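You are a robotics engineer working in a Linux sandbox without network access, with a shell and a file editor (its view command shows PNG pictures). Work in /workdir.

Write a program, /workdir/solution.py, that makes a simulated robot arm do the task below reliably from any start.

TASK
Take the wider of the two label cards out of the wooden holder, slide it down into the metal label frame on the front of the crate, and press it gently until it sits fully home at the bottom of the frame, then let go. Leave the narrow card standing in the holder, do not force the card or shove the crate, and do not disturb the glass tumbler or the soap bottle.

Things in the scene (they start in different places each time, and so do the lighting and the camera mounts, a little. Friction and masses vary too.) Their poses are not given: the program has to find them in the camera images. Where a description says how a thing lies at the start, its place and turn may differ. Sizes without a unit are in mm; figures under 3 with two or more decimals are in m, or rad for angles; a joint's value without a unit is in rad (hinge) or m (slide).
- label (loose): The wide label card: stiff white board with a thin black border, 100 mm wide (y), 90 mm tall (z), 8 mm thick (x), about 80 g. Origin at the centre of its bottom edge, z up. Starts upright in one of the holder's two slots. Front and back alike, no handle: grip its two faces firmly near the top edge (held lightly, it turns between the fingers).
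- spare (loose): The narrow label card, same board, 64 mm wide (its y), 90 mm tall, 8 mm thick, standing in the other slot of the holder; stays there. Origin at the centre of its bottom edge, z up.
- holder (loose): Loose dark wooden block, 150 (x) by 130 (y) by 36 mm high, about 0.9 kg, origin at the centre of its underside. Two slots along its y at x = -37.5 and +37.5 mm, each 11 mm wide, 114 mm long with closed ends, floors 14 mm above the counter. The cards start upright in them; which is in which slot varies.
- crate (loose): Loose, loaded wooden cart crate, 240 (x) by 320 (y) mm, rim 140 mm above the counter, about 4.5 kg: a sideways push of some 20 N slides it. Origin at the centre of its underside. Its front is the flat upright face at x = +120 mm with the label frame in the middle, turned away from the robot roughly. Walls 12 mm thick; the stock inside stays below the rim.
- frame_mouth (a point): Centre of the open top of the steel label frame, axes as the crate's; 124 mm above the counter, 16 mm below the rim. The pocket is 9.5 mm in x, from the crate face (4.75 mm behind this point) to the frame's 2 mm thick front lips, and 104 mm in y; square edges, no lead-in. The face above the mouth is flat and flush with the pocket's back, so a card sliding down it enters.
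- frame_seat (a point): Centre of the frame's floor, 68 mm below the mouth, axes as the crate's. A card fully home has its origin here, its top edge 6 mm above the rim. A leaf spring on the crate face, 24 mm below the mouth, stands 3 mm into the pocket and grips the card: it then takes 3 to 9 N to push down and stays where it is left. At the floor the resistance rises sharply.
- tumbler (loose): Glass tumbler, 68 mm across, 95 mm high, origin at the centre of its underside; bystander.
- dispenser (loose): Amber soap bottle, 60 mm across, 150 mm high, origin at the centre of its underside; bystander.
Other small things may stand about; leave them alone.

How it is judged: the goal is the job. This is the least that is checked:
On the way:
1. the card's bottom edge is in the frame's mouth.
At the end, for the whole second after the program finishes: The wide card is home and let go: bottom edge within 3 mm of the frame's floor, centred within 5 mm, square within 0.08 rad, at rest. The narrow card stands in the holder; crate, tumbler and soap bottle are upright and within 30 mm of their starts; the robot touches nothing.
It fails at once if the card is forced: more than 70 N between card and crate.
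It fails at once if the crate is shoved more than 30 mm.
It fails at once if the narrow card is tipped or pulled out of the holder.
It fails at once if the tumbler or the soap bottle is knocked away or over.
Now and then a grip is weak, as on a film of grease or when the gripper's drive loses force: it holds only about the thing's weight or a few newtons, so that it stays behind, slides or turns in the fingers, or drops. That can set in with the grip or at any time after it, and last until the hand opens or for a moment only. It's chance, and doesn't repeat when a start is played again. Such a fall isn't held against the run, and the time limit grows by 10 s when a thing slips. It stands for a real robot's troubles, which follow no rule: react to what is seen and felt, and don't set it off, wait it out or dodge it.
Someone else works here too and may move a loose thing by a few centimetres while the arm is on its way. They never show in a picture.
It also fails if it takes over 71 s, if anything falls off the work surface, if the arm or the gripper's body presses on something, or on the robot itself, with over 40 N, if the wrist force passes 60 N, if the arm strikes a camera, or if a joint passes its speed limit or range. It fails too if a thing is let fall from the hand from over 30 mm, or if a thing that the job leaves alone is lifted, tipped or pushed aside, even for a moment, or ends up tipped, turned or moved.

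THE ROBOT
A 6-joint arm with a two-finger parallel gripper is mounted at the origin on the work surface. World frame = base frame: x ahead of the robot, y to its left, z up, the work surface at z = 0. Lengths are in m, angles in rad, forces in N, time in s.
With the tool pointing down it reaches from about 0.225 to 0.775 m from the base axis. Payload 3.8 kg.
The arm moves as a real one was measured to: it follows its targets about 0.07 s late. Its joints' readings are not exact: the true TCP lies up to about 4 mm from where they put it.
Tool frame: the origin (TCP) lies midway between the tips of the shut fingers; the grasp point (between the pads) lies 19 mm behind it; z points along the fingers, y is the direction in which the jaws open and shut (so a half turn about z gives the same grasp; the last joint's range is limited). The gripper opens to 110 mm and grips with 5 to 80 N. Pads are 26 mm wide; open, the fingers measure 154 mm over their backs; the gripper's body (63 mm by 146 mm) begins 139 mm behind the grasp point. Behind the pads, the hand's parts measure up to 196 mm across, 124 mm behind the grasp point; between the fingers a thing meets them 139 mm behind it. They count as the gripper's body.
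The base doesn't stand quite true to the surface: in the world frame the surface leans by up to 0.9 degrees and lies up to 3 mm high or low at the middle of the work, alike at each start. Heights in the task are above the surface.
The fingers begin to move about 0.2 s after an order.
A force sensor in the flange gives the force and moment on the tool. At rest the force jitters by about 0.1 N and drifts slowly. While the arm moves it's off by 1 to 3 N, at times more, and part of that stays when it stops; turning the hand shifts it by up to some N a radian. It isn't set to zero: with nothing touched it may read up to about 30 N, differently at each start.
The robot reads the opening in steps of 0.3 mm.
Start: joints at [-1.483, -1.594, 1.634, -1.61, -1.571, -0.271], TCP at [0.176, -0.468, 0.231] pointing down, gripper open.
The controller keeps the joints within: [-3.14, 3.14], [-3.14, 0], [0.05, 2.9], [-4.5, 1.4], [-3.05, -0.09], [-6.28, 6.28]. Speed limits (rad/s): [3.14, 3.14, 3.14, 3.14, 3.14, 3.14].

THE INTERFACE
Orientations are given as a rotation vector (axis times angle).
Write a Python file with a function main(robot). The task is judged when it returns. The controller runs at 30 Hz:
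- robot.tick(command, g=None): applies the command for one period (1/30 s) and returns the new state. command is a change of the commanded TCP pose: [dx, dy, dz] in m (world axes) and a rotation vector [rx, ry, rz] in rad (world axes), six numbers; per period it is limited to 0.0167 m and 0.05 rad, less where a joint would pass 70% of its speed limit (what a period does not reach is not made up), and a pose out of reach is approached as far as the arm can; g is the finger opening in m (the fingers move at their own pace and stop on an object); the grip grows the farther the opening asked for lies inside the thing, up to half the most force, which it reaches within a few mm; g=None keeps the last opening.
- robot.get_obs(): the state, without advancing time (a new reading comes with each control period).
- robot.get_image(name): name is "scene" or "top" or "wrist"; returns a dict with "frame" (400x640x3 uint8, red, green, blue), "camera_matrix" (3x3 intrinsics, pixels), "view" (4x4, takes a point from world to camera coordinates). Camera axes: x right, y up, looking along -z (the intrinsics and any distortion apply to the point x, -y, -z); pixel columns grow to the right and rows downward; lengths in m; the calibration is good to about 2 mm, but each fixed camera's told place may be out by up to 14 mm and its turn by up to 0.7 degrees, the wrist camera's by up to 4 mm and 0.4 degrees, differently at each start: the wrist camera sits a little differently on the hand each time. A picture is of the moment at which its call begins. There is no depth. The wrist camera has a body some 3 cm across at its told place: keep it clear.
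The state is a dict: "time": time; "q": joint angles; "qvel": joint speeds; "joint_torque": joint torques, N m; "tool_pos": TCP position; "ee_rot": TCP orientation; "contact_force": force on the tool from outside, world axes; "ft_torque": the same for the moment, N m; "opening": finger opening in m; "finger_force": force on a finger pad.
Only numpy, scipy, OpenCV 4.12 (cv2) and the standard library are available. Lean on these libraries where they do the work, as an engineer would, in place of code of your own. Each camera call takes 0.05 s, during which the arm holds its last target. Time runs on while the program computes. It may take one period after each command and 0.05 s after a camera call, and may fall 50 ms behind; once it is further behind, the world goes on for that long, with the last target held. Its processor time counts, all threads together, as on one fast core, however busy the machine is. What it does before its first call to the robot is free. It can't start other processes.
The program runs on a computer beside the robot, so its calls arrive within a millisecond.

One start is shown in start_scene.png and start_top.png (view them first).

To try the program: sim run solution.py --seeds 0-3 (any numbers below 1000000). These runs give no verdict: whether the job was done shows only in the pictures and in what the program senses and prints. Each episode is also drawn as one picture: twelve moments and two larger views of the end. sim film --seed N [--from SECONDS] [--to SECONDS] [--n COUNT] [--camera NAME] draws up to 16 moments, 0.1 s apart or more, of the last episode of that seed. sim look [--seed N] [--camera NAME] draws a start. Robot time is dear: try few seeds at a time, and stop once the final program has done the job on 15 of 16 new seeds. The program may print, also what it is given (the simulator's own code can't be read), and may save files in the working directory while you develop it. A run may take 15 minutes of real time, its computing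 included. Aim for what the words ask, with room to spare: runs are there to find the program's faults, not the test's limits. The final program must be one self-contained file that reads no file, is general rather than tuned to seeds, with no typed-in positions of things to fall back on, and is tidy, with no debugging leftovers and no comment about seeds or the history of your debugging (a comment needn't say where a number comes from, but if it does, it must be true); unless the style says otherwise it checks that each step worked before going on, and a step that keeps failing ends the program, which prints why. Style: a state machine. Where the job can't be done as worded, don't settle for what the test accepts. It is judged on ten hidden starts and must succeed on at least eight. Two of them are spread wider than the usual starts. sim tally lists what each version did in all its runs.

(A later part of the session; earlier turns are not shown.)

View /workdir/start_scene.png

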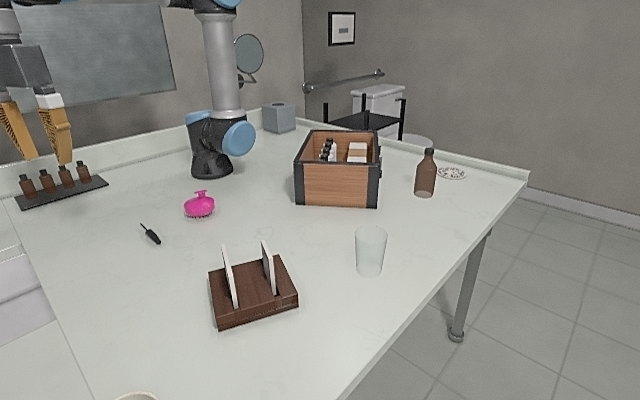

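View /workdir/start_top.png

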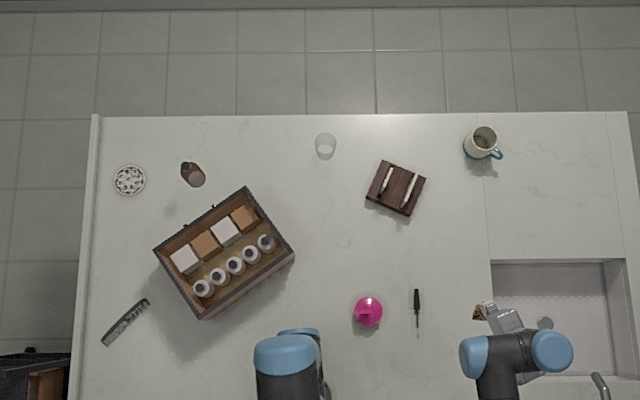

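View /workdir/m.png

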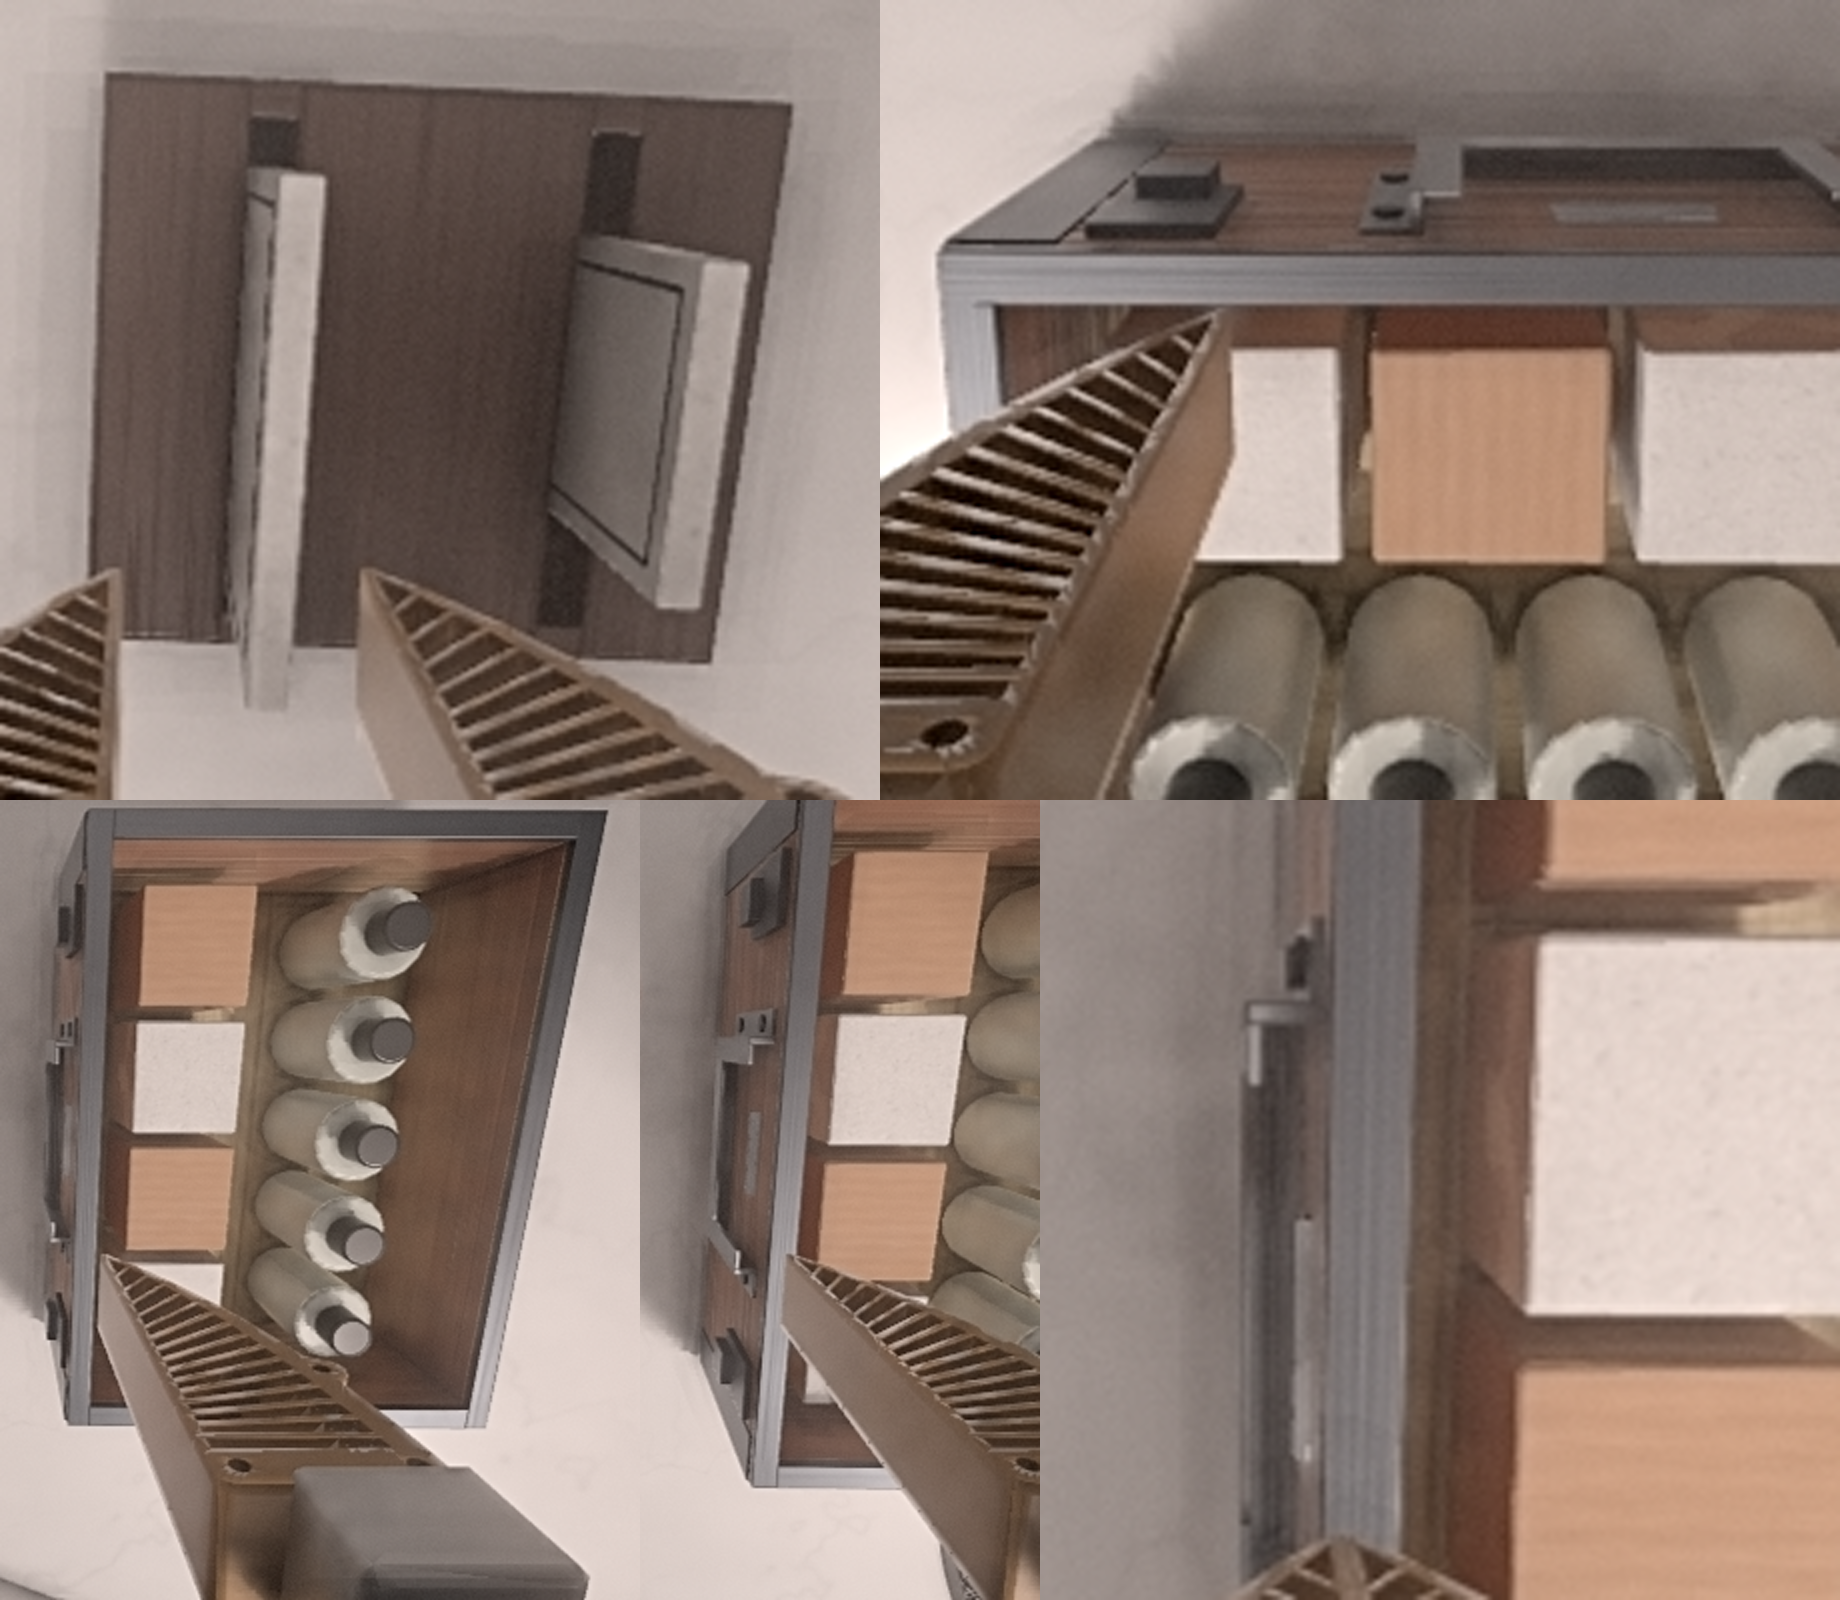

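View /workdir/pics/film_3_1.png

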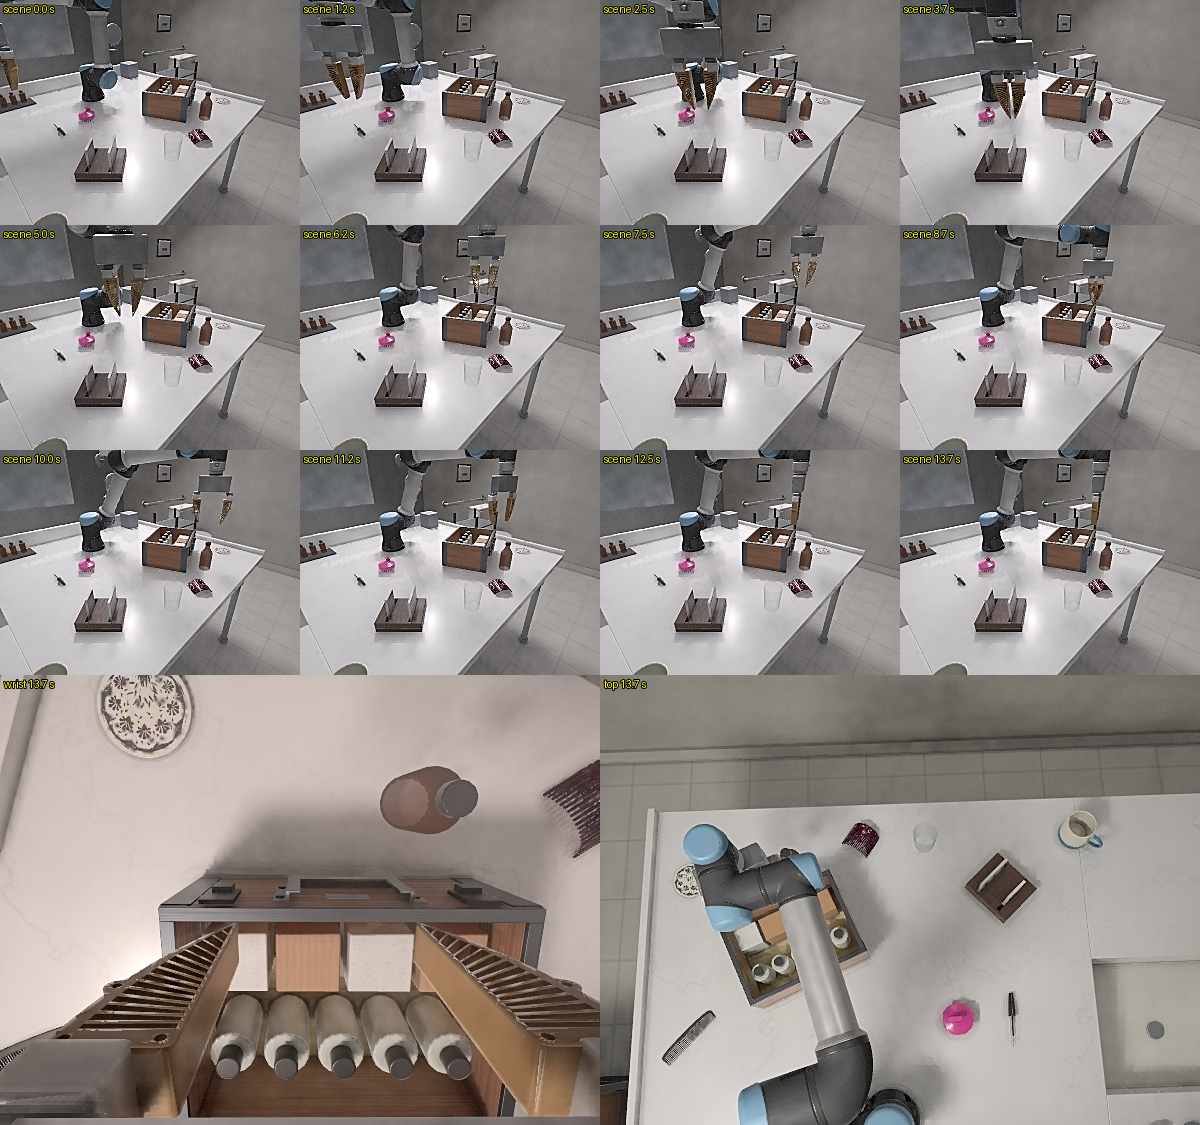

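```bash
cd /workdir; for s in $(seq 8 31); do sim look --seed $s --camera top; done | awk '{print $2}' > looks.txt; python3 -c "
import cv2,numpy as np
im=[cv2.putText(cv2.imread(f.strip())[80:340,100:500].copy(),str(i+8),(5,20),0,.6,(0,0,255),2) for i,f in enumerate(open('looks.txt'))]
cv2.imwrite('m.png',np.vstack([np.hstack(im[i:i+4]) for i in range(0,24,4)]))
"
```

View /workdir/m.png

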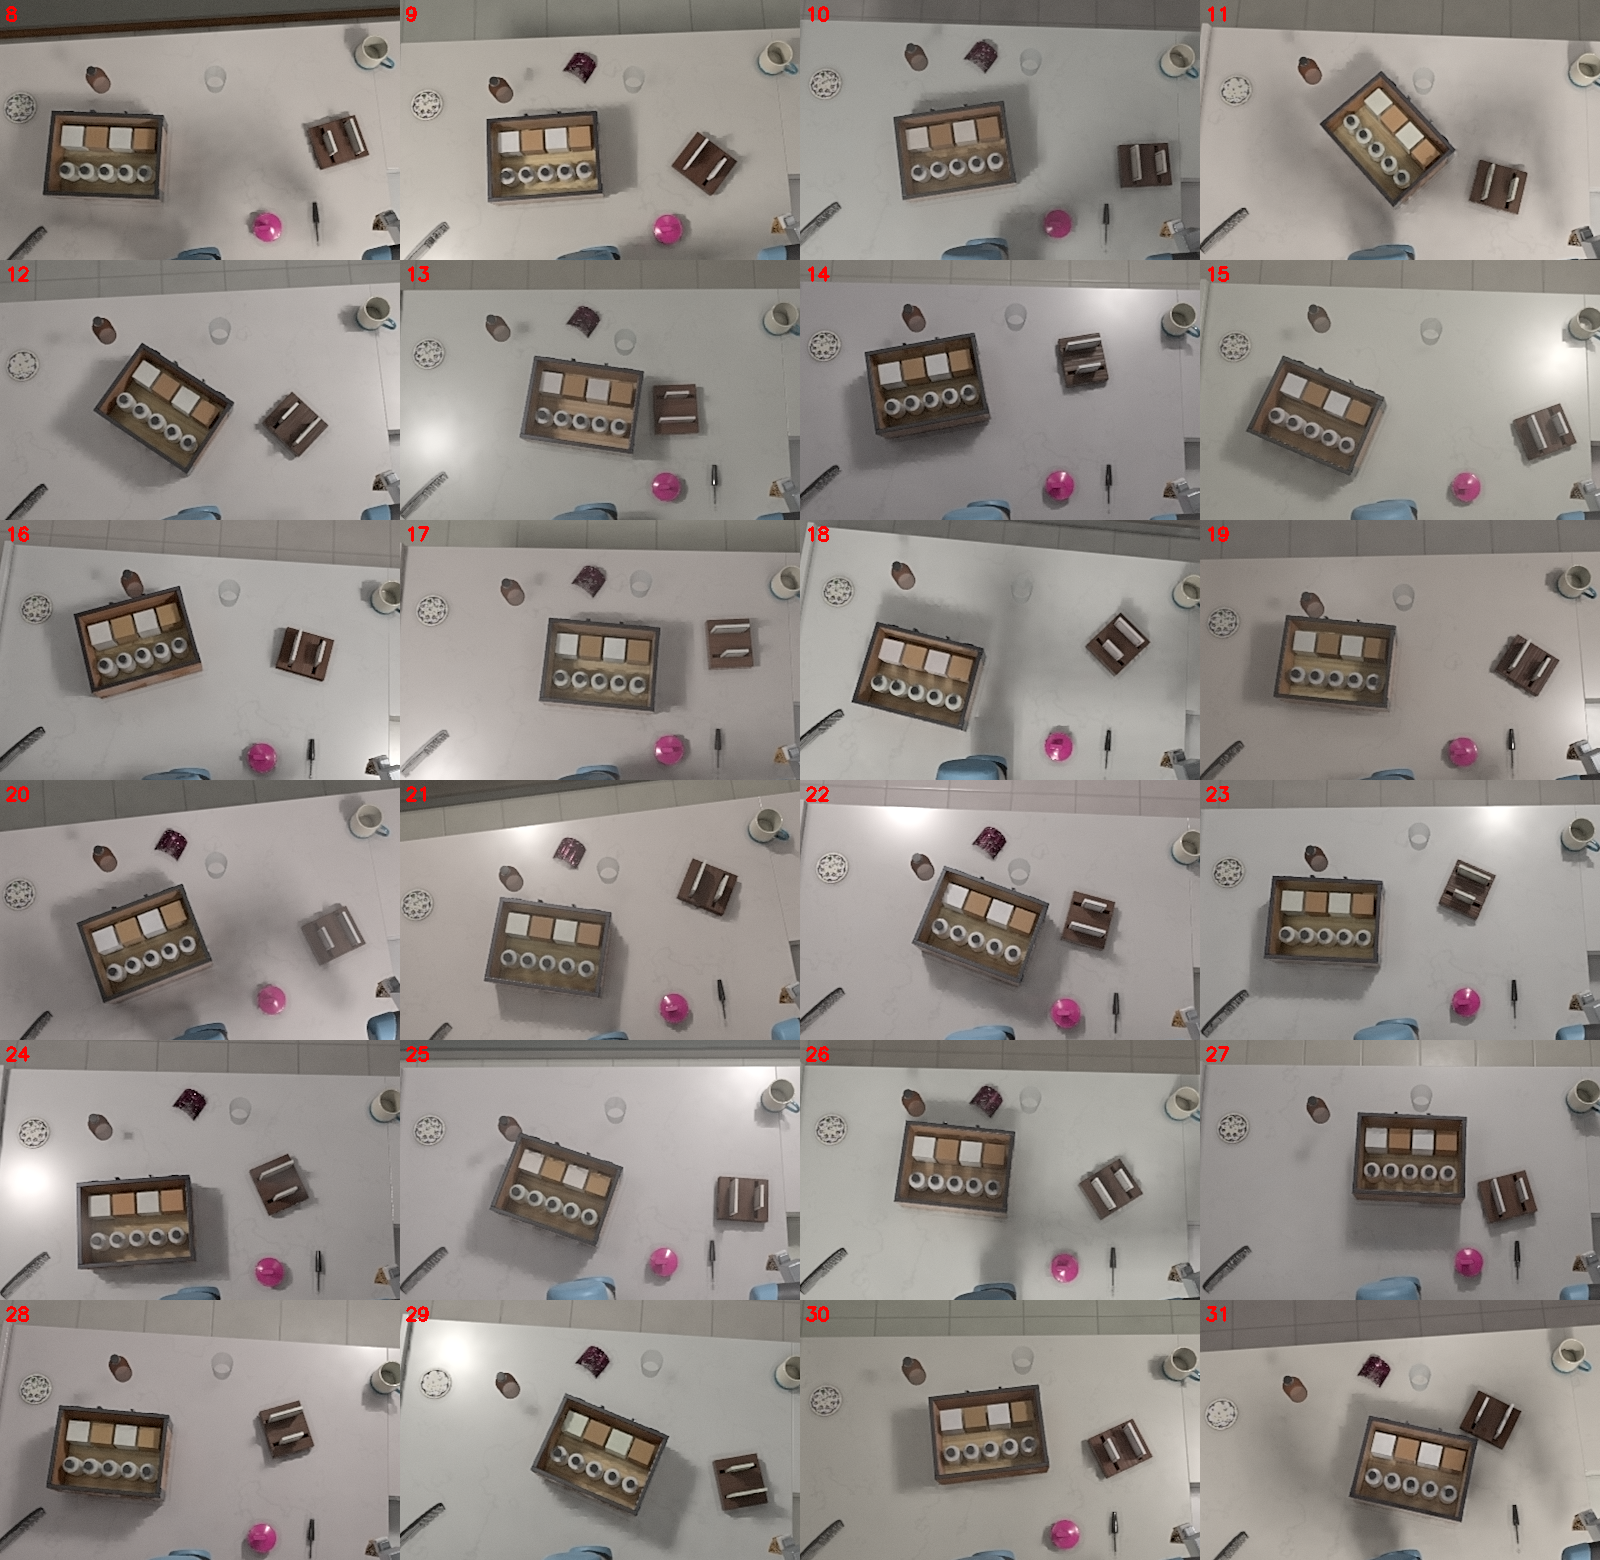

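```bash
cd /workdir; cat > vis.py <<'E'
import itertools

import cv2
import numpy as np
from scipy.spatial.transform import Rotation

cv2.setNumThreads(1)

# Dimensions of the things, in metres.
CARD_T, CARD_W, CARD_H = 0.008, 0.100, 0.090
SPARE_W = 0.064
HOLDER_HALF, HOLDER_H = (0.075, 0.065), 0.036
SLOT_X, SLOT_FLOOR = 0.0375, 0.014
CRATE_HALF, CRATE_INNER, RIM_Z = (0.120, 0.160), (0.108, 0.148), 0.140
POCKET_X, MOUTH_Z, SEAT_Z = 0.12475, 0.124, 0.056


# ---------------------------------------------------------------- geometry

def pose(xyz=(0, 0, 0), rotvec=(0, 0, 0)):
    T = np.eye(4)
    T[:3, :3] = cv2.Rodrigues(np.array(rotvec, float))[0]
    T[:3, 3] = xyz
    return T


def inv(T):
    return np.linalg.inv(T)


def apply(T, points):
    return np.asarray(points, float) @ T[:3, :3].T + T[:3, 3]


def rotvec_of(T):
    return Rotation.from_matrix(T[:3, :3]).as_rotvec()


def yaw_of(T):
    return np.arctan2(T[1, 0], T[0, 0])


# ------------------------------------------------------------------ vision

class View:
    """A picture with its calibration, feature images and a mask of usable pixels."""

    def __init__(self, shot):
        self.K = np.array(shot["camera_matrix"], float)
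        self.V = np.diag([1.0, -1, -1, 1]) @ np.array(shot["view"], float)
        self.eye = inv(self.V)[:3, 3]
        self.rgb = shot["frame"].astype(np.float32)
        self.grey = cv2.cvtColor(self.rgb, cv2.COLOR_RGB2GRAY)
        red, blue = self.rgb[..., 0], self.rgb[..., 2]
        self.light = 100 * np.log(self.grey + 10)
        self.cool = 250 * (blue - red) / (blue + red + 20)      # high on steel, low on wood
        self.usable = np.zeros(self.grey.shape, np.float32)
        self.usable[2:-2, 2:-2] = 1

    def project(self, points):
        p = apply(self.V, points) @ self.K.T
        return p[..., :2] / p[..., 2:]

    def hide(self, points):
        """Mask out the convex hull of some world points."""
        hull = cv2.convexHull(np.round(self.project(points)).astype(np.int32))
        cv2.fillConvexPoly(self.usable, hull, 0)

    def hide_fingers(self, tool, opening):
        outline = [(0.003, 0.011, 0.005), (-0.105, 0.020, 0.052), (-0.150, 0.030, 0.052)]
        for side in (-1, 1):
            self.hide(apply(tool, [(sx * x, side * (opening / 2 + y), z) for z, x, back in outline
                                   for sx in (-1, 1) for y in (-0.004, back)]))

    def plan(self, image, T, res, n):
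        """Resample an image onto the xy plane of T: columns along x, rows along y."""
        grid = np.array([[res, 0, -n * res], [0, res, -n * res], [0, 0, 0], [0, 0, 1]])
        H = self.K @ (self.V @ T @ grid)[:3]
        return cv2.warpPerspective(image, H, (2 * n + 1, 2 * n + 1),
                                   flags=cv2.INTER_LINEAR | cv2.WARP_INVERSE_MAP)


def sample(image, uv):
    flat = uv.reshape(len(uv), -1, 2).astype(np.float32)
    return cv2.remap(image, flat, None, cv2.INTER_LINEAR).reshape(uv.shape[:-1] + image.shape[2:])


def find_rectangle(view, feature, half, around, span, turns, res, gap):
    """Search the xy plane of `around` for a rectangle across whose border `feature` rises outward.

    Returns its pose and a score of at most 1.
    """
    hx, hy, g, m = (int(round(v / res)) for v in (*half, gap, span))
    n = m + max(hx, hy) + g
    best = (None, -np.inf)
    for turn in turns:
        T = around @ pose(rotvec=(0, 0, turn))
        f, ok = view.plan(feature, T, res, n), view.plan(view.usable, T, res, n)
        sides = []
        for axis, box, (dy, dx) in ((1, (1, 2 * hy - 1), (0, hx)), (0, (2 * hx - 1, 1), (hy, 0))):
            seen = np.roll(ok, -g, axis) * np.roll(ok, g, axis)
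            rise = np.clip((np.roll(f, -g, axis) - np.roll(f, g, axis)) / 50, -1, 1)
            rise = cv2.blur(rise * seen, box) / np.maximum(cv2.blur(seen, box), 0.5)
            for s in (-1, 1):
                y, x = n - m + s * dy, n - m + s * dx
                sides.append(s * rise[y:y + 2 * m + 1, x:x + 2 * m + 1])
        score = 0.75 * sum(sides) / 4 + 0.25 * np.minimum.reduce(sides)
        _, top, _, (x, y) = cv2.minMaxLoc(cv2.GaussianBlur(score, (0, 0), 0.5 * g))
        if top > best[1]:
            best = (T @ pose(((x - m) * res, (y - m) * res, 0)), top)
    return best


def box_corners(hx, hy, height):
    return np.array(list(itertools.product((-hx, hx), (-hy, hy), (0, height))))


def box_edges(hx, hy, height, eye):
    """Edges of an upright box as seen from `eye`: (silhouette edges, creases between seen faces)."""
    lo, hi = np.array([-hx, -hy, 0]), np.array([hx, hy, height])
    found = ([], [], [])
    for along in range(3):
        i, j = (along + 1) % 3, (along + 2) % 3
        for si, sj in itertools.product((0, 1), repeat=2):
            a, b = lo.copy(), hi.copy()
            a[i] = b[i] = (lo, hi)[si][i]
            a[j] = b[j] = (lo, hi)[sj][j]
            faces = sum(int(eye[k] > hi[k] if s else eye[k] < lo[k]) for k, s in ((i, si), (j, sj)))
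            found[faces].append((a, b))
    return found[1], found[2]


def ring(half, z):
    corners = [np.array([sx * half[0], sy * half[1], z]) for sx, sy in ((1, -1), (1, 1), (-1, 1), (-1, -1))]
    return list(zip(corners, corners[1:] + corners[:1]))


def fit_edges(view, T, edges, sigma, radii, feature=None, prior=None, step=0.004):
    """Refine pose T so that the model's edges lie on the picture's.

    `sigma` is how far the pose may lie from `prior` (shift and turn, model axes). With a
    `feature`, only its outward rises count as edges; without, any change of colour does.
    Returns the pose and, for each edge, the numbers of points seen and matched.
    """
    prior = T if prior is None else prior
    points, tangents, owner = [], [], []
    for k, (a, b) in enumerate(edges):
        length = np.linalg.norm(b - a)
        n = max(int(length / step), 5)
        points += [a + (b - a) * (i + 1) / (n + 1) for i in range(n)]
        tangents += [(b - a) / length] * n
        owner += [k] * n
    points, tangents, owner = np.array(points), np.array(tangents), np.array(owner)
    rows, stiffness = np.arange(len(points)), np.diag(1 / np.square(sigma))
    for radius in radii:
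        uv = view.project(apply(T, points))
        along = view.project(apply(T, points + 1e-3 * tangents)) - uv
        along /= np.linalg.norm(along, axis=1, keepdims=True) + 1e-9
        normal = along[:, ::-1] * (1, -1)
        normal *= np.where(np.sum(normal * (uv - uv.mean(0)), 1) < 0, -1, 1)[:, None]
        offsets = np.arange(-radius - 1, radius + 1.1, 0.5)
        grid = (uv[:, None, None] + offsets[:, None, None] * normal[:, None, None]
                + np.array([-1, 0, 1])[:, None] * along[:, None, None])
        seen = sample(view.usable, grid).min((1, 2)) > 0.5
        profile = sample(view.rgb if feature is None else feature, grid).mean(2)
        slope = profile[:, 2:] - profile[:, :-2]
        if feature is None:
            slope = np.sqrt(np.mean(slope ** 2, -1))
        left, mid, right = slope[:, :-2], slope[:, 1:-1], slope[:, 2:]
        offsets = offsets[2:-2]
        peaks = mid * (mid >= left) * (mid >= right)
        k = np.argmax(peaks * np.exp(-0.5 * (offsets / radius) ** 2), 1)
        left, mid, right = left[rows, k], mid[rows, k], right[rows, k]
        found = seen & (peaks[rows, k] > 4)
        shift = offsets[k] + np.clip(0.25 * (right - left) / (2 * mid - left - right + 1e-6), -0.25, 0.25)
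        target = uv + shift[:, None] * normal
        for _ in range(3):
            uv = view.project(apply(T, points))
            error = np.sum((target - uv) * normal, 1)
            J = np.stack([np.sum((view.project(apply(T @ pose(d[:3], d[3:]), points)) - uv) * normal, 1)
                          for d in 1e-5 * np.eye(6)], 1) / 1e-5
            w = found * np.clip(mid / 15, 0, 1) / (1 + (error / (0.25 * radius)) ** 2) / 0.7 ** 2
            off = inv(prior) @ T
            d = np.linalg.solve(J.T @ (J * w[:, None]) + stiffness,
                                J.T @ (w * error) - stiffness @ np.r_[off[:3, 3], rotvec_of(off)])
            T = T @ pose(d[:3], d[3:])
    matched = found & (np.abs(error) < 1.0)
    view.dbg=(uv,target,found,error,owner)
    return T, np.bincount(owner, seen), np.bincount(owner, matched)


def survey_crate(view):
    """Rough pose of the crate from the overhead picture, front turned away from the robot."""
    T, score = find_rectangle(view, view.cool, CRATE_INNER, pose((0.45, 0, RIM_Z)), 0.5,
                              np.radians(np.arange(0, 180, 4)), 0.006, 0.006)
    if T[:2, 0] @ T[:2, 3] < 0:
        T = T @ pose(rotvec=(0, 0, np.pi))
    return T @ pose((0, 0, -RIM_Z)), score


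def survey_holder(view, crate):
    view.hide(apply(crate, box_corners(*CRATE_HALF, RIM_Z)))
    T, score = find_rectangle(view, view.light, HOLDER_HALF, pose((0.45, 0, HOLDER_H / 2)), 0.55,
                              np.radians(np.arange(0, 180, 6)), 0.005, 0.010)
    return T @ pose((0, 0, -HOLDER_H / 2)), score
E
cat > t1.py <<'E'
from vis import *
import pickle,glob,time
np.set_printoptions(precision=2,suppress=True,linewidth=200)
def draw(im,v,T,edges,c=(0,255,0),s=1):
    for a,b in edges:
        p=((v.project(apply(T,[a,b]))+.5)*s-.5)*16
        cv2.line(im,tuple(p[0].astype(int)),tuple(p[1].astype(int)),c,1,cv2.LINE_AA,4)
if __name__=='__main__':
  o,d=pickle.load(open(sorted(glob.glob('data/start_*'))[1],'rb'))
  out=[]
  for i,f in enumerate(open('looks.txt')):
    im=cv2.imread(f.strip()); v=View(dict(d['top'],frame=im[...,::-1]))
    t=time.process_time();C,s=survey_crate(v);H,s2=survey_holder(v,C)
    print(i+8,round(s,2),round(s2,2),C[:2,3],H[:2,3],round(time.process_time()-t,2))
    draw(im,v,C,ring(CRATE_HALF,RIM_Z));draw(im,v,C,ring(CRATE_HALF,RIM_Z)[:1],(0,0,255));draw(im,v,H,ring(HOLDER_HALF,HOLDER_H)[::2])
    out.append(im[80:340,100:500])
  cv2.imwrite('m.png',np.vstack([np.hstack(out[i:i+4]) for i in range(0,24,4)]))
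  v=View(d['top']);C,s=survey_crate(v);H,s2=survey_holder(v,C)
  p,l=pickle.load(open('data/p1.pkl','rb'))
  for i,(o,d) in enumerate(p):
    v=View(d['wrist']);tool=pose(o['tool_pos'],o['ee_rot']);v.hide_fingers(tool,o['opening'])
    t=time.process_time()
    sg=[.02,.02,.01,.03,.03,.1]
    if i<3:
        T,s=find_rectangle(v,v.light,HOLDER_HALF,H@pose((0,0,HOLDER_H)),.08,np.radians(np.arange(-90,90,3)),.0025,.005)
        T=T@pose((0,0,-HOLDER_H)); e=box_edges(*HOLDER_HALF,HOLDER_H,apply(inv(T),v.eye))[0]
        T,a,b=fit_edges(v,T,e,sg,(6,3,2),v.grey); q=T[:3,3]
    else:
        T,s=find_rectangle(v,v.cool,CRATE_INNER,C@pose((0,0,RIM_Z)),.07,np.radians(np.arange(-16,17,2)),.002,.004)
        T=T@pose((0,0,-RIM_Z))
        T,a,b=fit_edges(v,T,ring(CRATE_INNER,RIM_Z),sg,(6,3,2),v.cool)
        print('   ',apply(T,(.12,0,.14))*1e3,Rotation.from_matrix(T[:3,:3]).as_euler('zyx',degrees=True))
        T,a,b=fit_edges(v,T,ring(CRATE_INNER,RIM_Z)+ring(CRATE_HALF,RIM_Z),sg,(2,2));q=apply(T,(.12,0,.14))
    uv,tg,fo,er,ow=v.dbg
    print(i,round(s,2),q*1e3,Rotation.from_matrix(T[:3,:3]).as_euler('zyx',degrees=True),a,b,round(time.process_time()-t,3),np.array([np.median(er[fo&(ow==k)]) if (fo&(ow==k)).any() else 9 for k in range(len(a))]))
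E
python3 t1.py
```

View /workdir/m.png

```text
8 0.5 0.84 [0.46 0.3 ] [ 0.49 -0.38] 0.24
9 0.47 0.83 [0.45 0.19] [ 0.43 -0.29] 0.23
10 0.43 0.7 [0.47 0.15] [ 0.42 -0.42] 0.24
11 0.5 0.87 [0.5  0.06] [ 0.36 -0.26] 0.24
12 0.69 0.73 [0.48 0.13] [ 0.43 -0.26] 0.24
13 0.42 0.66 [0.48 0.07] [ 0.48 -0.2 ] 0.24
14 0.65 0.82 [0.55 0.23] [ 0.61 -0.23] 0.23
15 0.42 0.67 [0.46 0.26] [ 0.39 -0.39] 0.24
16 0.56 0.82 [0.57 0.21] [ 0.52 -0.3 ] 0.24
17 0.35 0.63 [0.48 0.03] [ 0.56 -0.38] 0.23
18 0.55 0.66 [0.46 0.26] [ 0.54 -0.32] 0.24
19 0.38 0.73 [0.5  0.21] [ 0.48 -0.36] 0.24
20 0.54 0.57 [0.43 0.19] [ 0.45 -0.36] 0.24
21 0.42 0.7 [0.42 0.17] [ 0.6  -0.31] 0.23
22 0.69 0.68 [0.48 0.08] [ 0.51 -0.24] 0.24
23 0.65 0.77 [0.5  0.24] [ 0.58 -0.17] 0.23
24 0.52 0.76 [0.38 0.21] [ 0.49 -0.22] 0.23
25 0.38 0.66 [0.47 0.15] [ 0.43 -0.39] 0.23
26 0.48 0.73 [0.54 0.15] [ 0.48 -0.31] 0.24
27 0.62 0.65 [ 0.57 -0.01] [ 0.44 -0.28] 0.24
28 0.67 0.76 [0.47 0.29] [ 0.51 -0.24] 0.24
29 0.73 0.85 [0.45 0.02] [ 0.37 -0.39] 0.24
30 0.42 0.83 [0.52 0.06] [ 0.46 -0.31] 0.23
31 0.44 0.79 [ 0.41 -0.01] [ 0.57 -0.25] 0.24
0 0.88 [ 606.68 -331.24    0.19] [42.61  0.33  0.09] [37. 37. 32. 32.] [37. 35. 32. 32.] 0.068 [ 0.    0.02  0.02 -0.02]
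1 0.61 [ 607.24 -330.99    0.69] [42.6   0.35  0.13] [37. 10. 32. 28.] [37.  7. 32. 28.] 0.07 [-0.01  0.01 -0.   -0.03]
2 0.88 [ 606.55 -331.29    0.4 ] [42.64  0.23 -0.03] [37. 37. 32. 32.] [37. 35. 32. 32.] 0.067 [ 0.    0.01  0.01 -0.  ]
    [586.13 283.71 136.33] [23.05  1.12  1.54]
3 0.43 [586.3  284.12 135.44] [23.08  1.54  0.97] [61.  3. 70. 54. 80.  7. 74. 25.] [61.  3. 44. 38. 77.  0. 36. 25.] 0.062 [ 0.07 -0.01  0.06 -0.11 -0.11  2.46  0.52  0.11]
    [605.77 240.06 137.28] [23.    0.8   2.35]
4 0.26 [606.05 239.34 132.59] [23.14  1.95  1.64] [44. 13. 50.  0. 44. 10. 37.  0.] [44.  1. 27.  0. 41.  1. 15.  0.] 0.062 [-0.    1.67  0.06  9.   -0.03 -0.49  0.45  9.  ]
    [594.5  266.45 136.87] [23.15 -0.3  -0.09]
5 0.21 [594.36 265.59 130.18] [23.25  1.16 -0.31] [40.  0. 25.  0. 40.  0. 13.  0.] [40.  0. 12.  0. 35.  0. 10.  0.] 0.063 [ 0.01  9.    1.02  9.   -0.07  9.   -0.26  9.  ]
    [585.44 287.07 140.08] [23.24  0.2  -0.02]
6 0.18 [576.95 295.27 125.11] [23.21  1.3  -0.68] [60.  9.  0. 39. 80. 14.  0.  0.] [60.  9.  0. 22. 80. 14.  0.  0.] 0.062 [ 0.04 -0.15  9.   -0.09 -0.08  0.18  9.    9.  ]
    [582.13 286.95 140.45] [23.28 -0.04  0.06]
7 0.21 [581.07 289.63 140.98] [23.8  -2.75 -0.81] [63.  4.  0.  5. 80.  8.  0.  9.] [58.  4.  0.  5. 71.  7.  0.  9.] 0.063 [ 0.41 -0.13  9.    0.03 -0.18  0.33  9.    0.04]
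```

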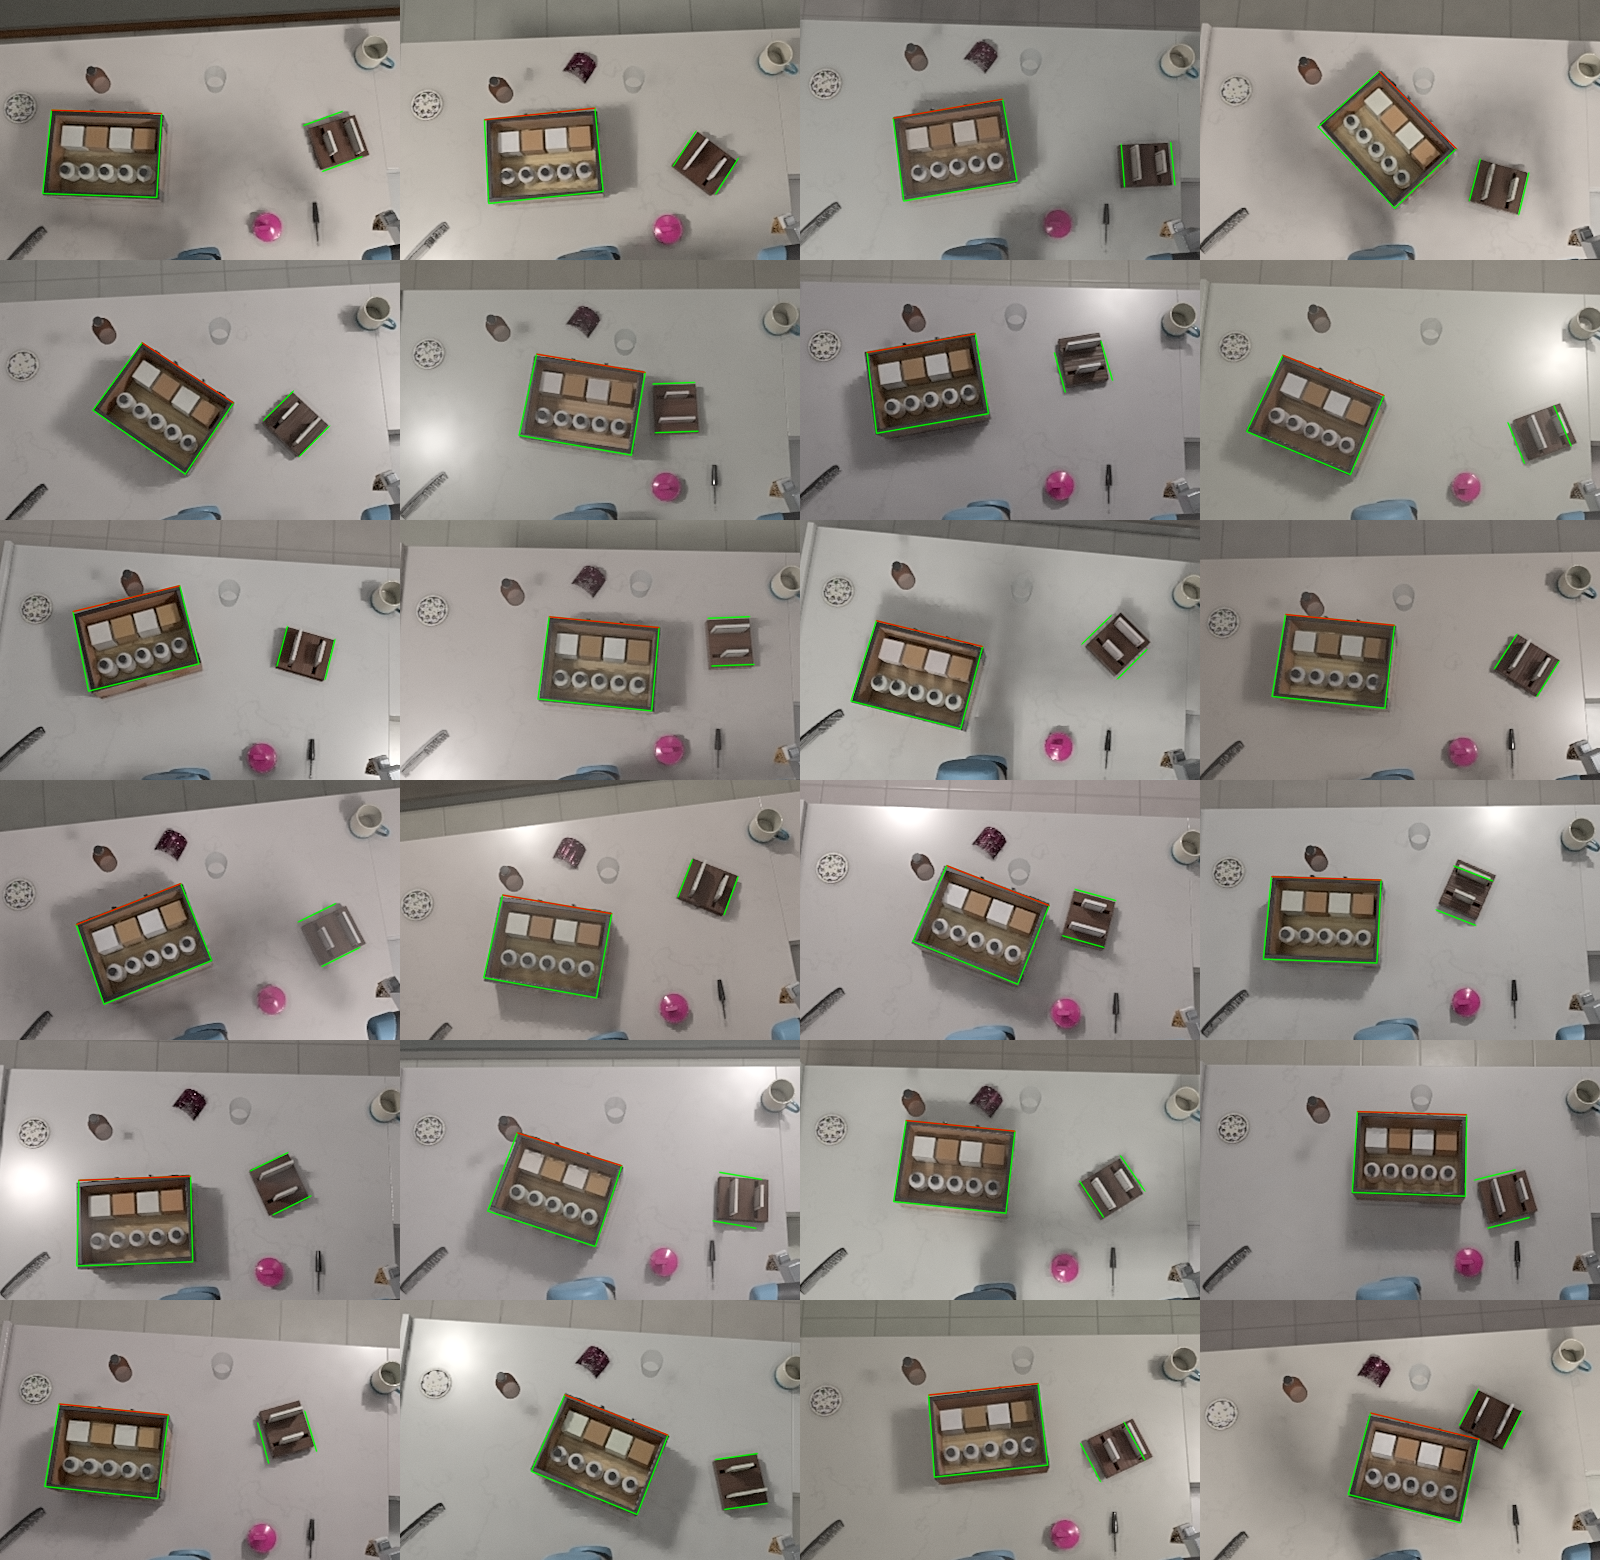

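```bash
cd /workdir; cat > t2.py <<'E'
from t1 import *
from scipy.optimize import least_squares
p,l=pickle.load(open('data/p1.pkl','rb'))
T0=pose((.586,.285,.138),(0,0,np.radians(23.1)))@pose((-.12,0,-.14))
ims=[]
for i in (3,4,6,7):
    o,d=p[i];v=View(d['wrist'])
    im=v.plan(v.rgb,T0@pose((0,0,.14)),.0004,450)[:,100:800,::-1].astype('u1').copy()
    for h in (CRATE_HALF,CRATE_INNER):
        for a,b in ring(h,0):
            for s in np.linspace(0,1,40):
                q=(a+(b-a)*s)/.0004; cv2.circle(im,(int(round(q[0]+350)),int(round(q[1]+450))),1,(0,255,0),-1)
    ims.append(im)
cv2.imwrite('m.png',np.vstack([np.hstack(ims[:2]),np.hstack(ims[2:])]))
# straightness of long lines
def line(v,a,b,r=4):
    a=np.array(a,float);b=np.array(b,float);t=(b-a)/np.linalg.norm(b-a);n=t[::-1]*(1,-1)
    s=np.linspace(0,1,120);off=np.arange(-r,r+.01,.25)
    g=sample(v.grey,(a+(b-a)*s[:,None])[:,None]+off[:,None]*n); d=np.abs(np.gradient(g,axis=1))**4
    e=(d*off).sum(1)/d.sum(1); c=np.polyfit(2*s-1,e,2); print('sag px',round(c[0],2),'rms',np.std(e-np.polyval(c,2*s-1)).round(2),n)
line(View(p[0][1]['wrist']),(5,208),(170,5))
line(View(p[4][1]['wrist']),(108,5),(22,318),6)
o,d=pickle.load(open(sorted(glob.glob('data/start_*'))[1],'rb'))
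line(View(d['top']),(100,122),(590,104))
E
python3 t2.py
```

View /workdir/m.png

```text
sag px -0.19 rms 0.08 [-0.78 -0.63]
sag px 0.25 rms 0.2 [0.96 0.26]
sag px -0.17 rms 0.12 [-0.04 -1.  ]
```

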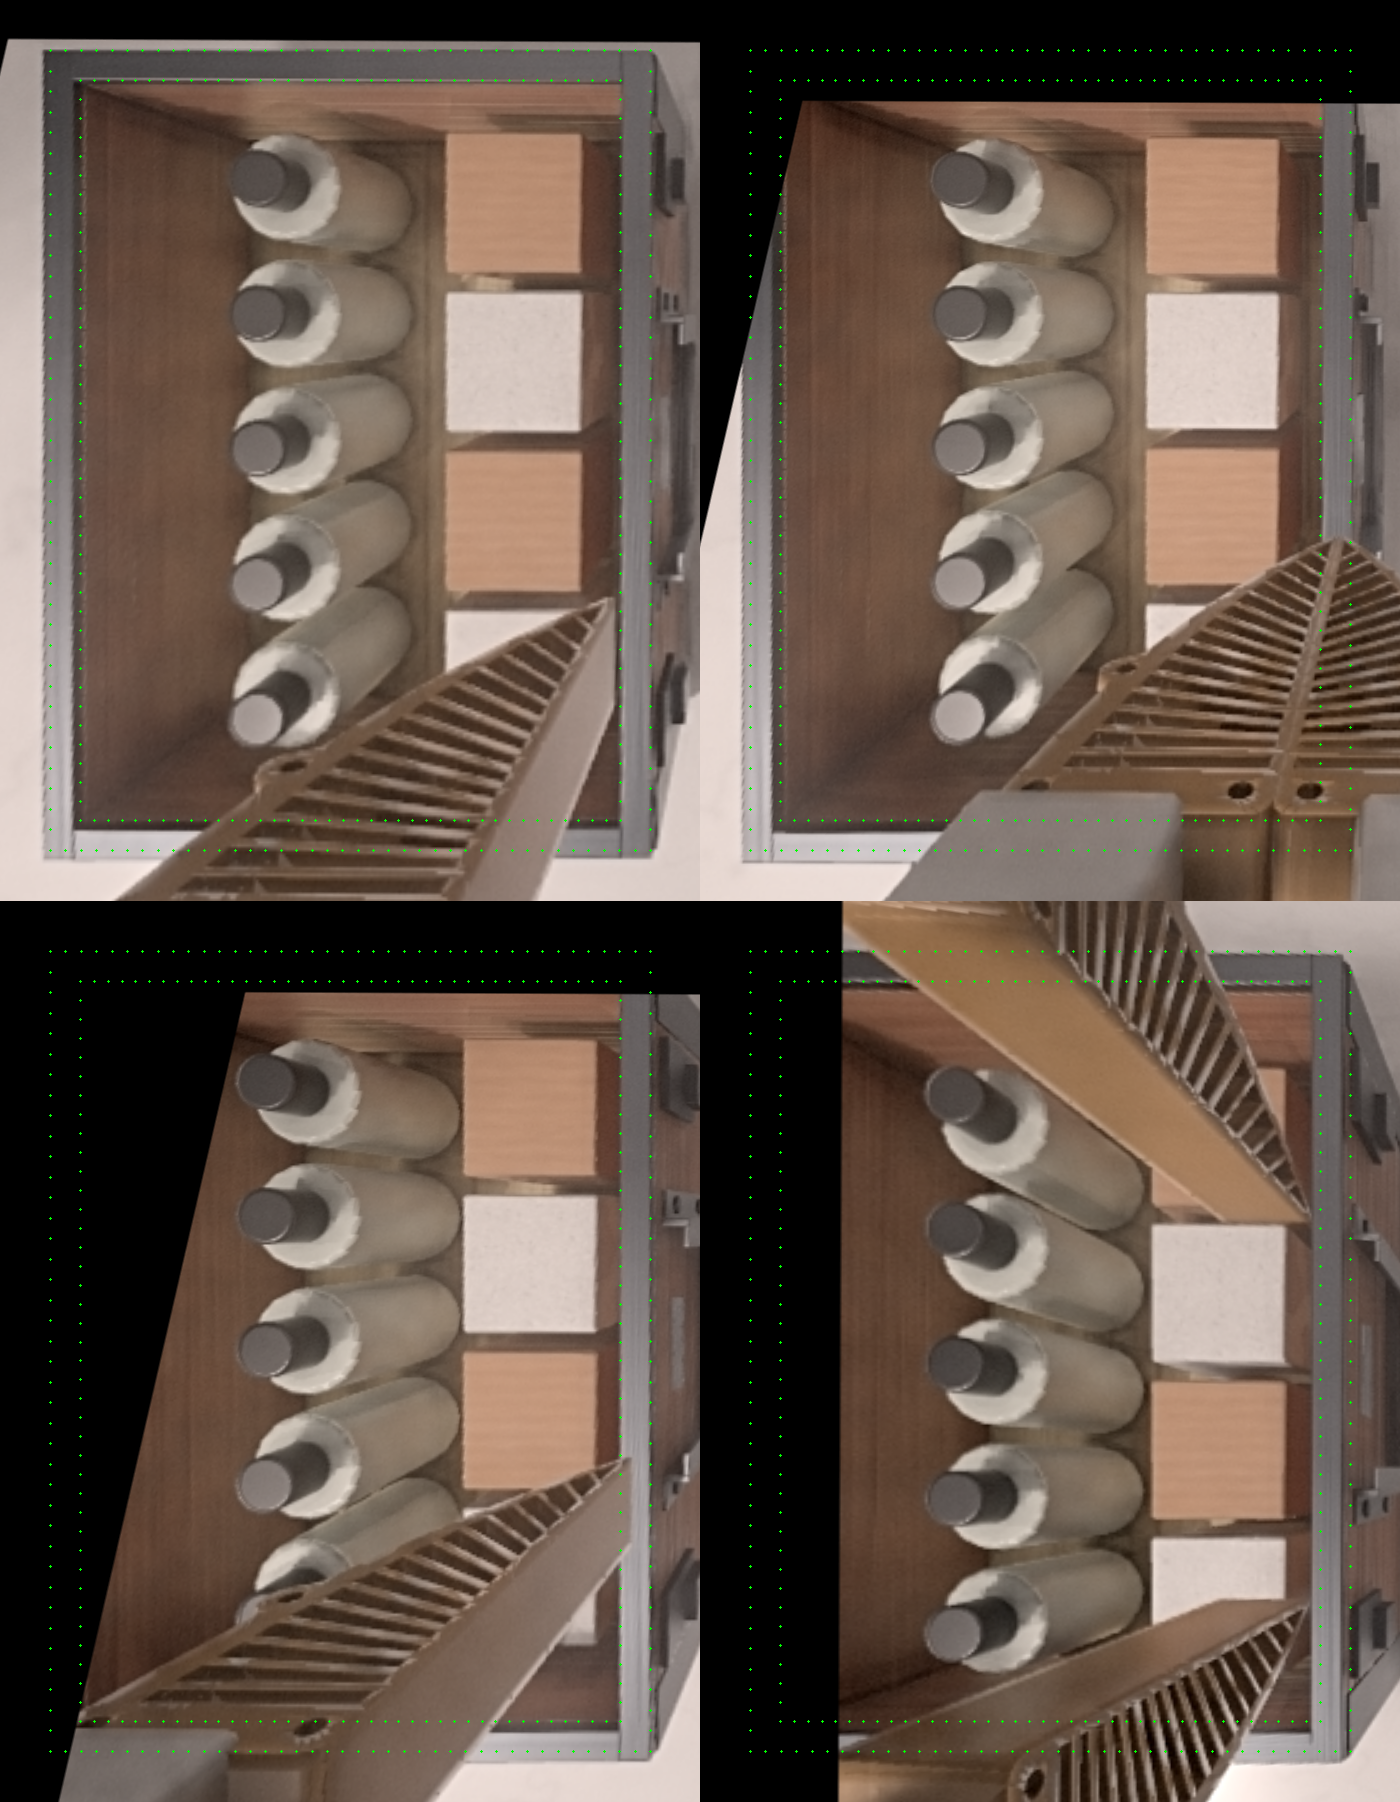

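```bash
cd /workdir; cat > t3.py <<'E'
from t1 import *
p,l=pickle.load(open('data/p1.pkl','rb'))
T0=pose((.586,.287,.141),(0,0,np.radians(23.1)))@pose((-.12,0,-.14))
E=ring(CRATE_HALF,RIM_Z)+ring(CRATE_INNER,RIM_Z)[:1]
for i in (3,4,5,6,7):
    o,d=p[i];v=View(d['wrist']);v.usable[:]=1;tool=pose(o['tool_pos'],o['ee_rot']);v.hide_fingers(tool,o['opening'])
    T,a,b=fit_edges(v,T0,E,[.01,.01,.005,.01,.01,.05],(3,2,2,1.5))
    uv,tg,fo,er,ow=v.dbg
    print(i,apply(T,(.12,0,.14))*1e3,Rotation.from_matrix(T[:3,:3]).as_euler('zyx',degrees=True),a,b)
    for k in range(5):
        e=er[fo&(ow==k)]
        if len(e)>7: print('    ',k,np.array([np.median(x) for x in np.array_split(e,8)]))
E
python3 t3.py
```

```text
3 [586.34 286.29 141.82] [23.12  0.22 -0.05] [80.  7. 73. 60. 62.] [76.  7. 73. 60. 62.]
     0 [ 0.31 -0.15 -0.11 -0.22 -0.42 -0.51 -0.25 -0.41]
     2 [ 0.07 -0.04  0.01 -0.02  0.   -0.03  0.01  0.06]
     3 [-0.14 -0.31 -0.41  0.32  0.27  0.25  0.08  0.  ]
     4 [0.47 0.25 0.34 0.24 0.14 0.3  0.03 0.06]
4 [585.82 288.18 141.48] [23.38  0.22 -0.35] [42.  0. 40.  0. 42.] [38.  0. 40.  0. 42.]
     0 [-0.01  0.36  0.03 -0.36 -0.73 -0.17 -0.52 -0.63]
     2 [ 0.   -0.1   0.01  0.03  0.02  0.07  0.02 -0.05]
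     4 [ 0.01 -0.23  0.11  0.01  0.37  0.02  0.2   0.44]
5 [586.36 286.98 140.07] [23.18  0.58 -0.08] [39.  0. 17.  0. 39.] [35.  0. 17.  0. 39.]
     0 [-0.86 -0.53  0.09 -0.71 -0.58 -0.64 -0.6  -0.7 ]
     2 [-0.12 -0.03  0.    0.02  0.01  0.03  0.12  0.17]
     4 [0.27 0.09 0.16 0.09 0.19 0.01 0.05 0.27]
6 [579.86 292.59 130.29] [23.12  0.12  0.09] [79. 14.  0.  0. 61.] [79. 14.  0.  0. 61.]
     0 [-0.14 -0.22 -0.08 -0.13 -0.08 -0.09  0.06 -0.15]
     1 [-0.02 -0.05 -0.04 -0.08 -0.12  0.24  0.49  0.53]
     4 [ 0.27  0.1   0.21  0.3   0.02  0.08 -0.    0.  ]
7 [583.57 287.53 141.8 ] [23.09  0.22  0.08] [80.  9.  0. 10. 70.] [51.  9.  0. 10. 36.]
     0 [ 2.04  0.04 -0.16 -0.23 -0.4  -1.02  1.78  0.46]
     1 [-0.02 -0.39 -0.07  0.25 -0.14  0.02  0.37 -0.05]
     3 [ 0.12  0.12 -0.16 -0.04  0.07 -0.4  -0.15 -0.03]
     4 [ 0.05 -0.55 -0.69 -0.89 -0.97 -1.06 -1.24 -1.31]
```

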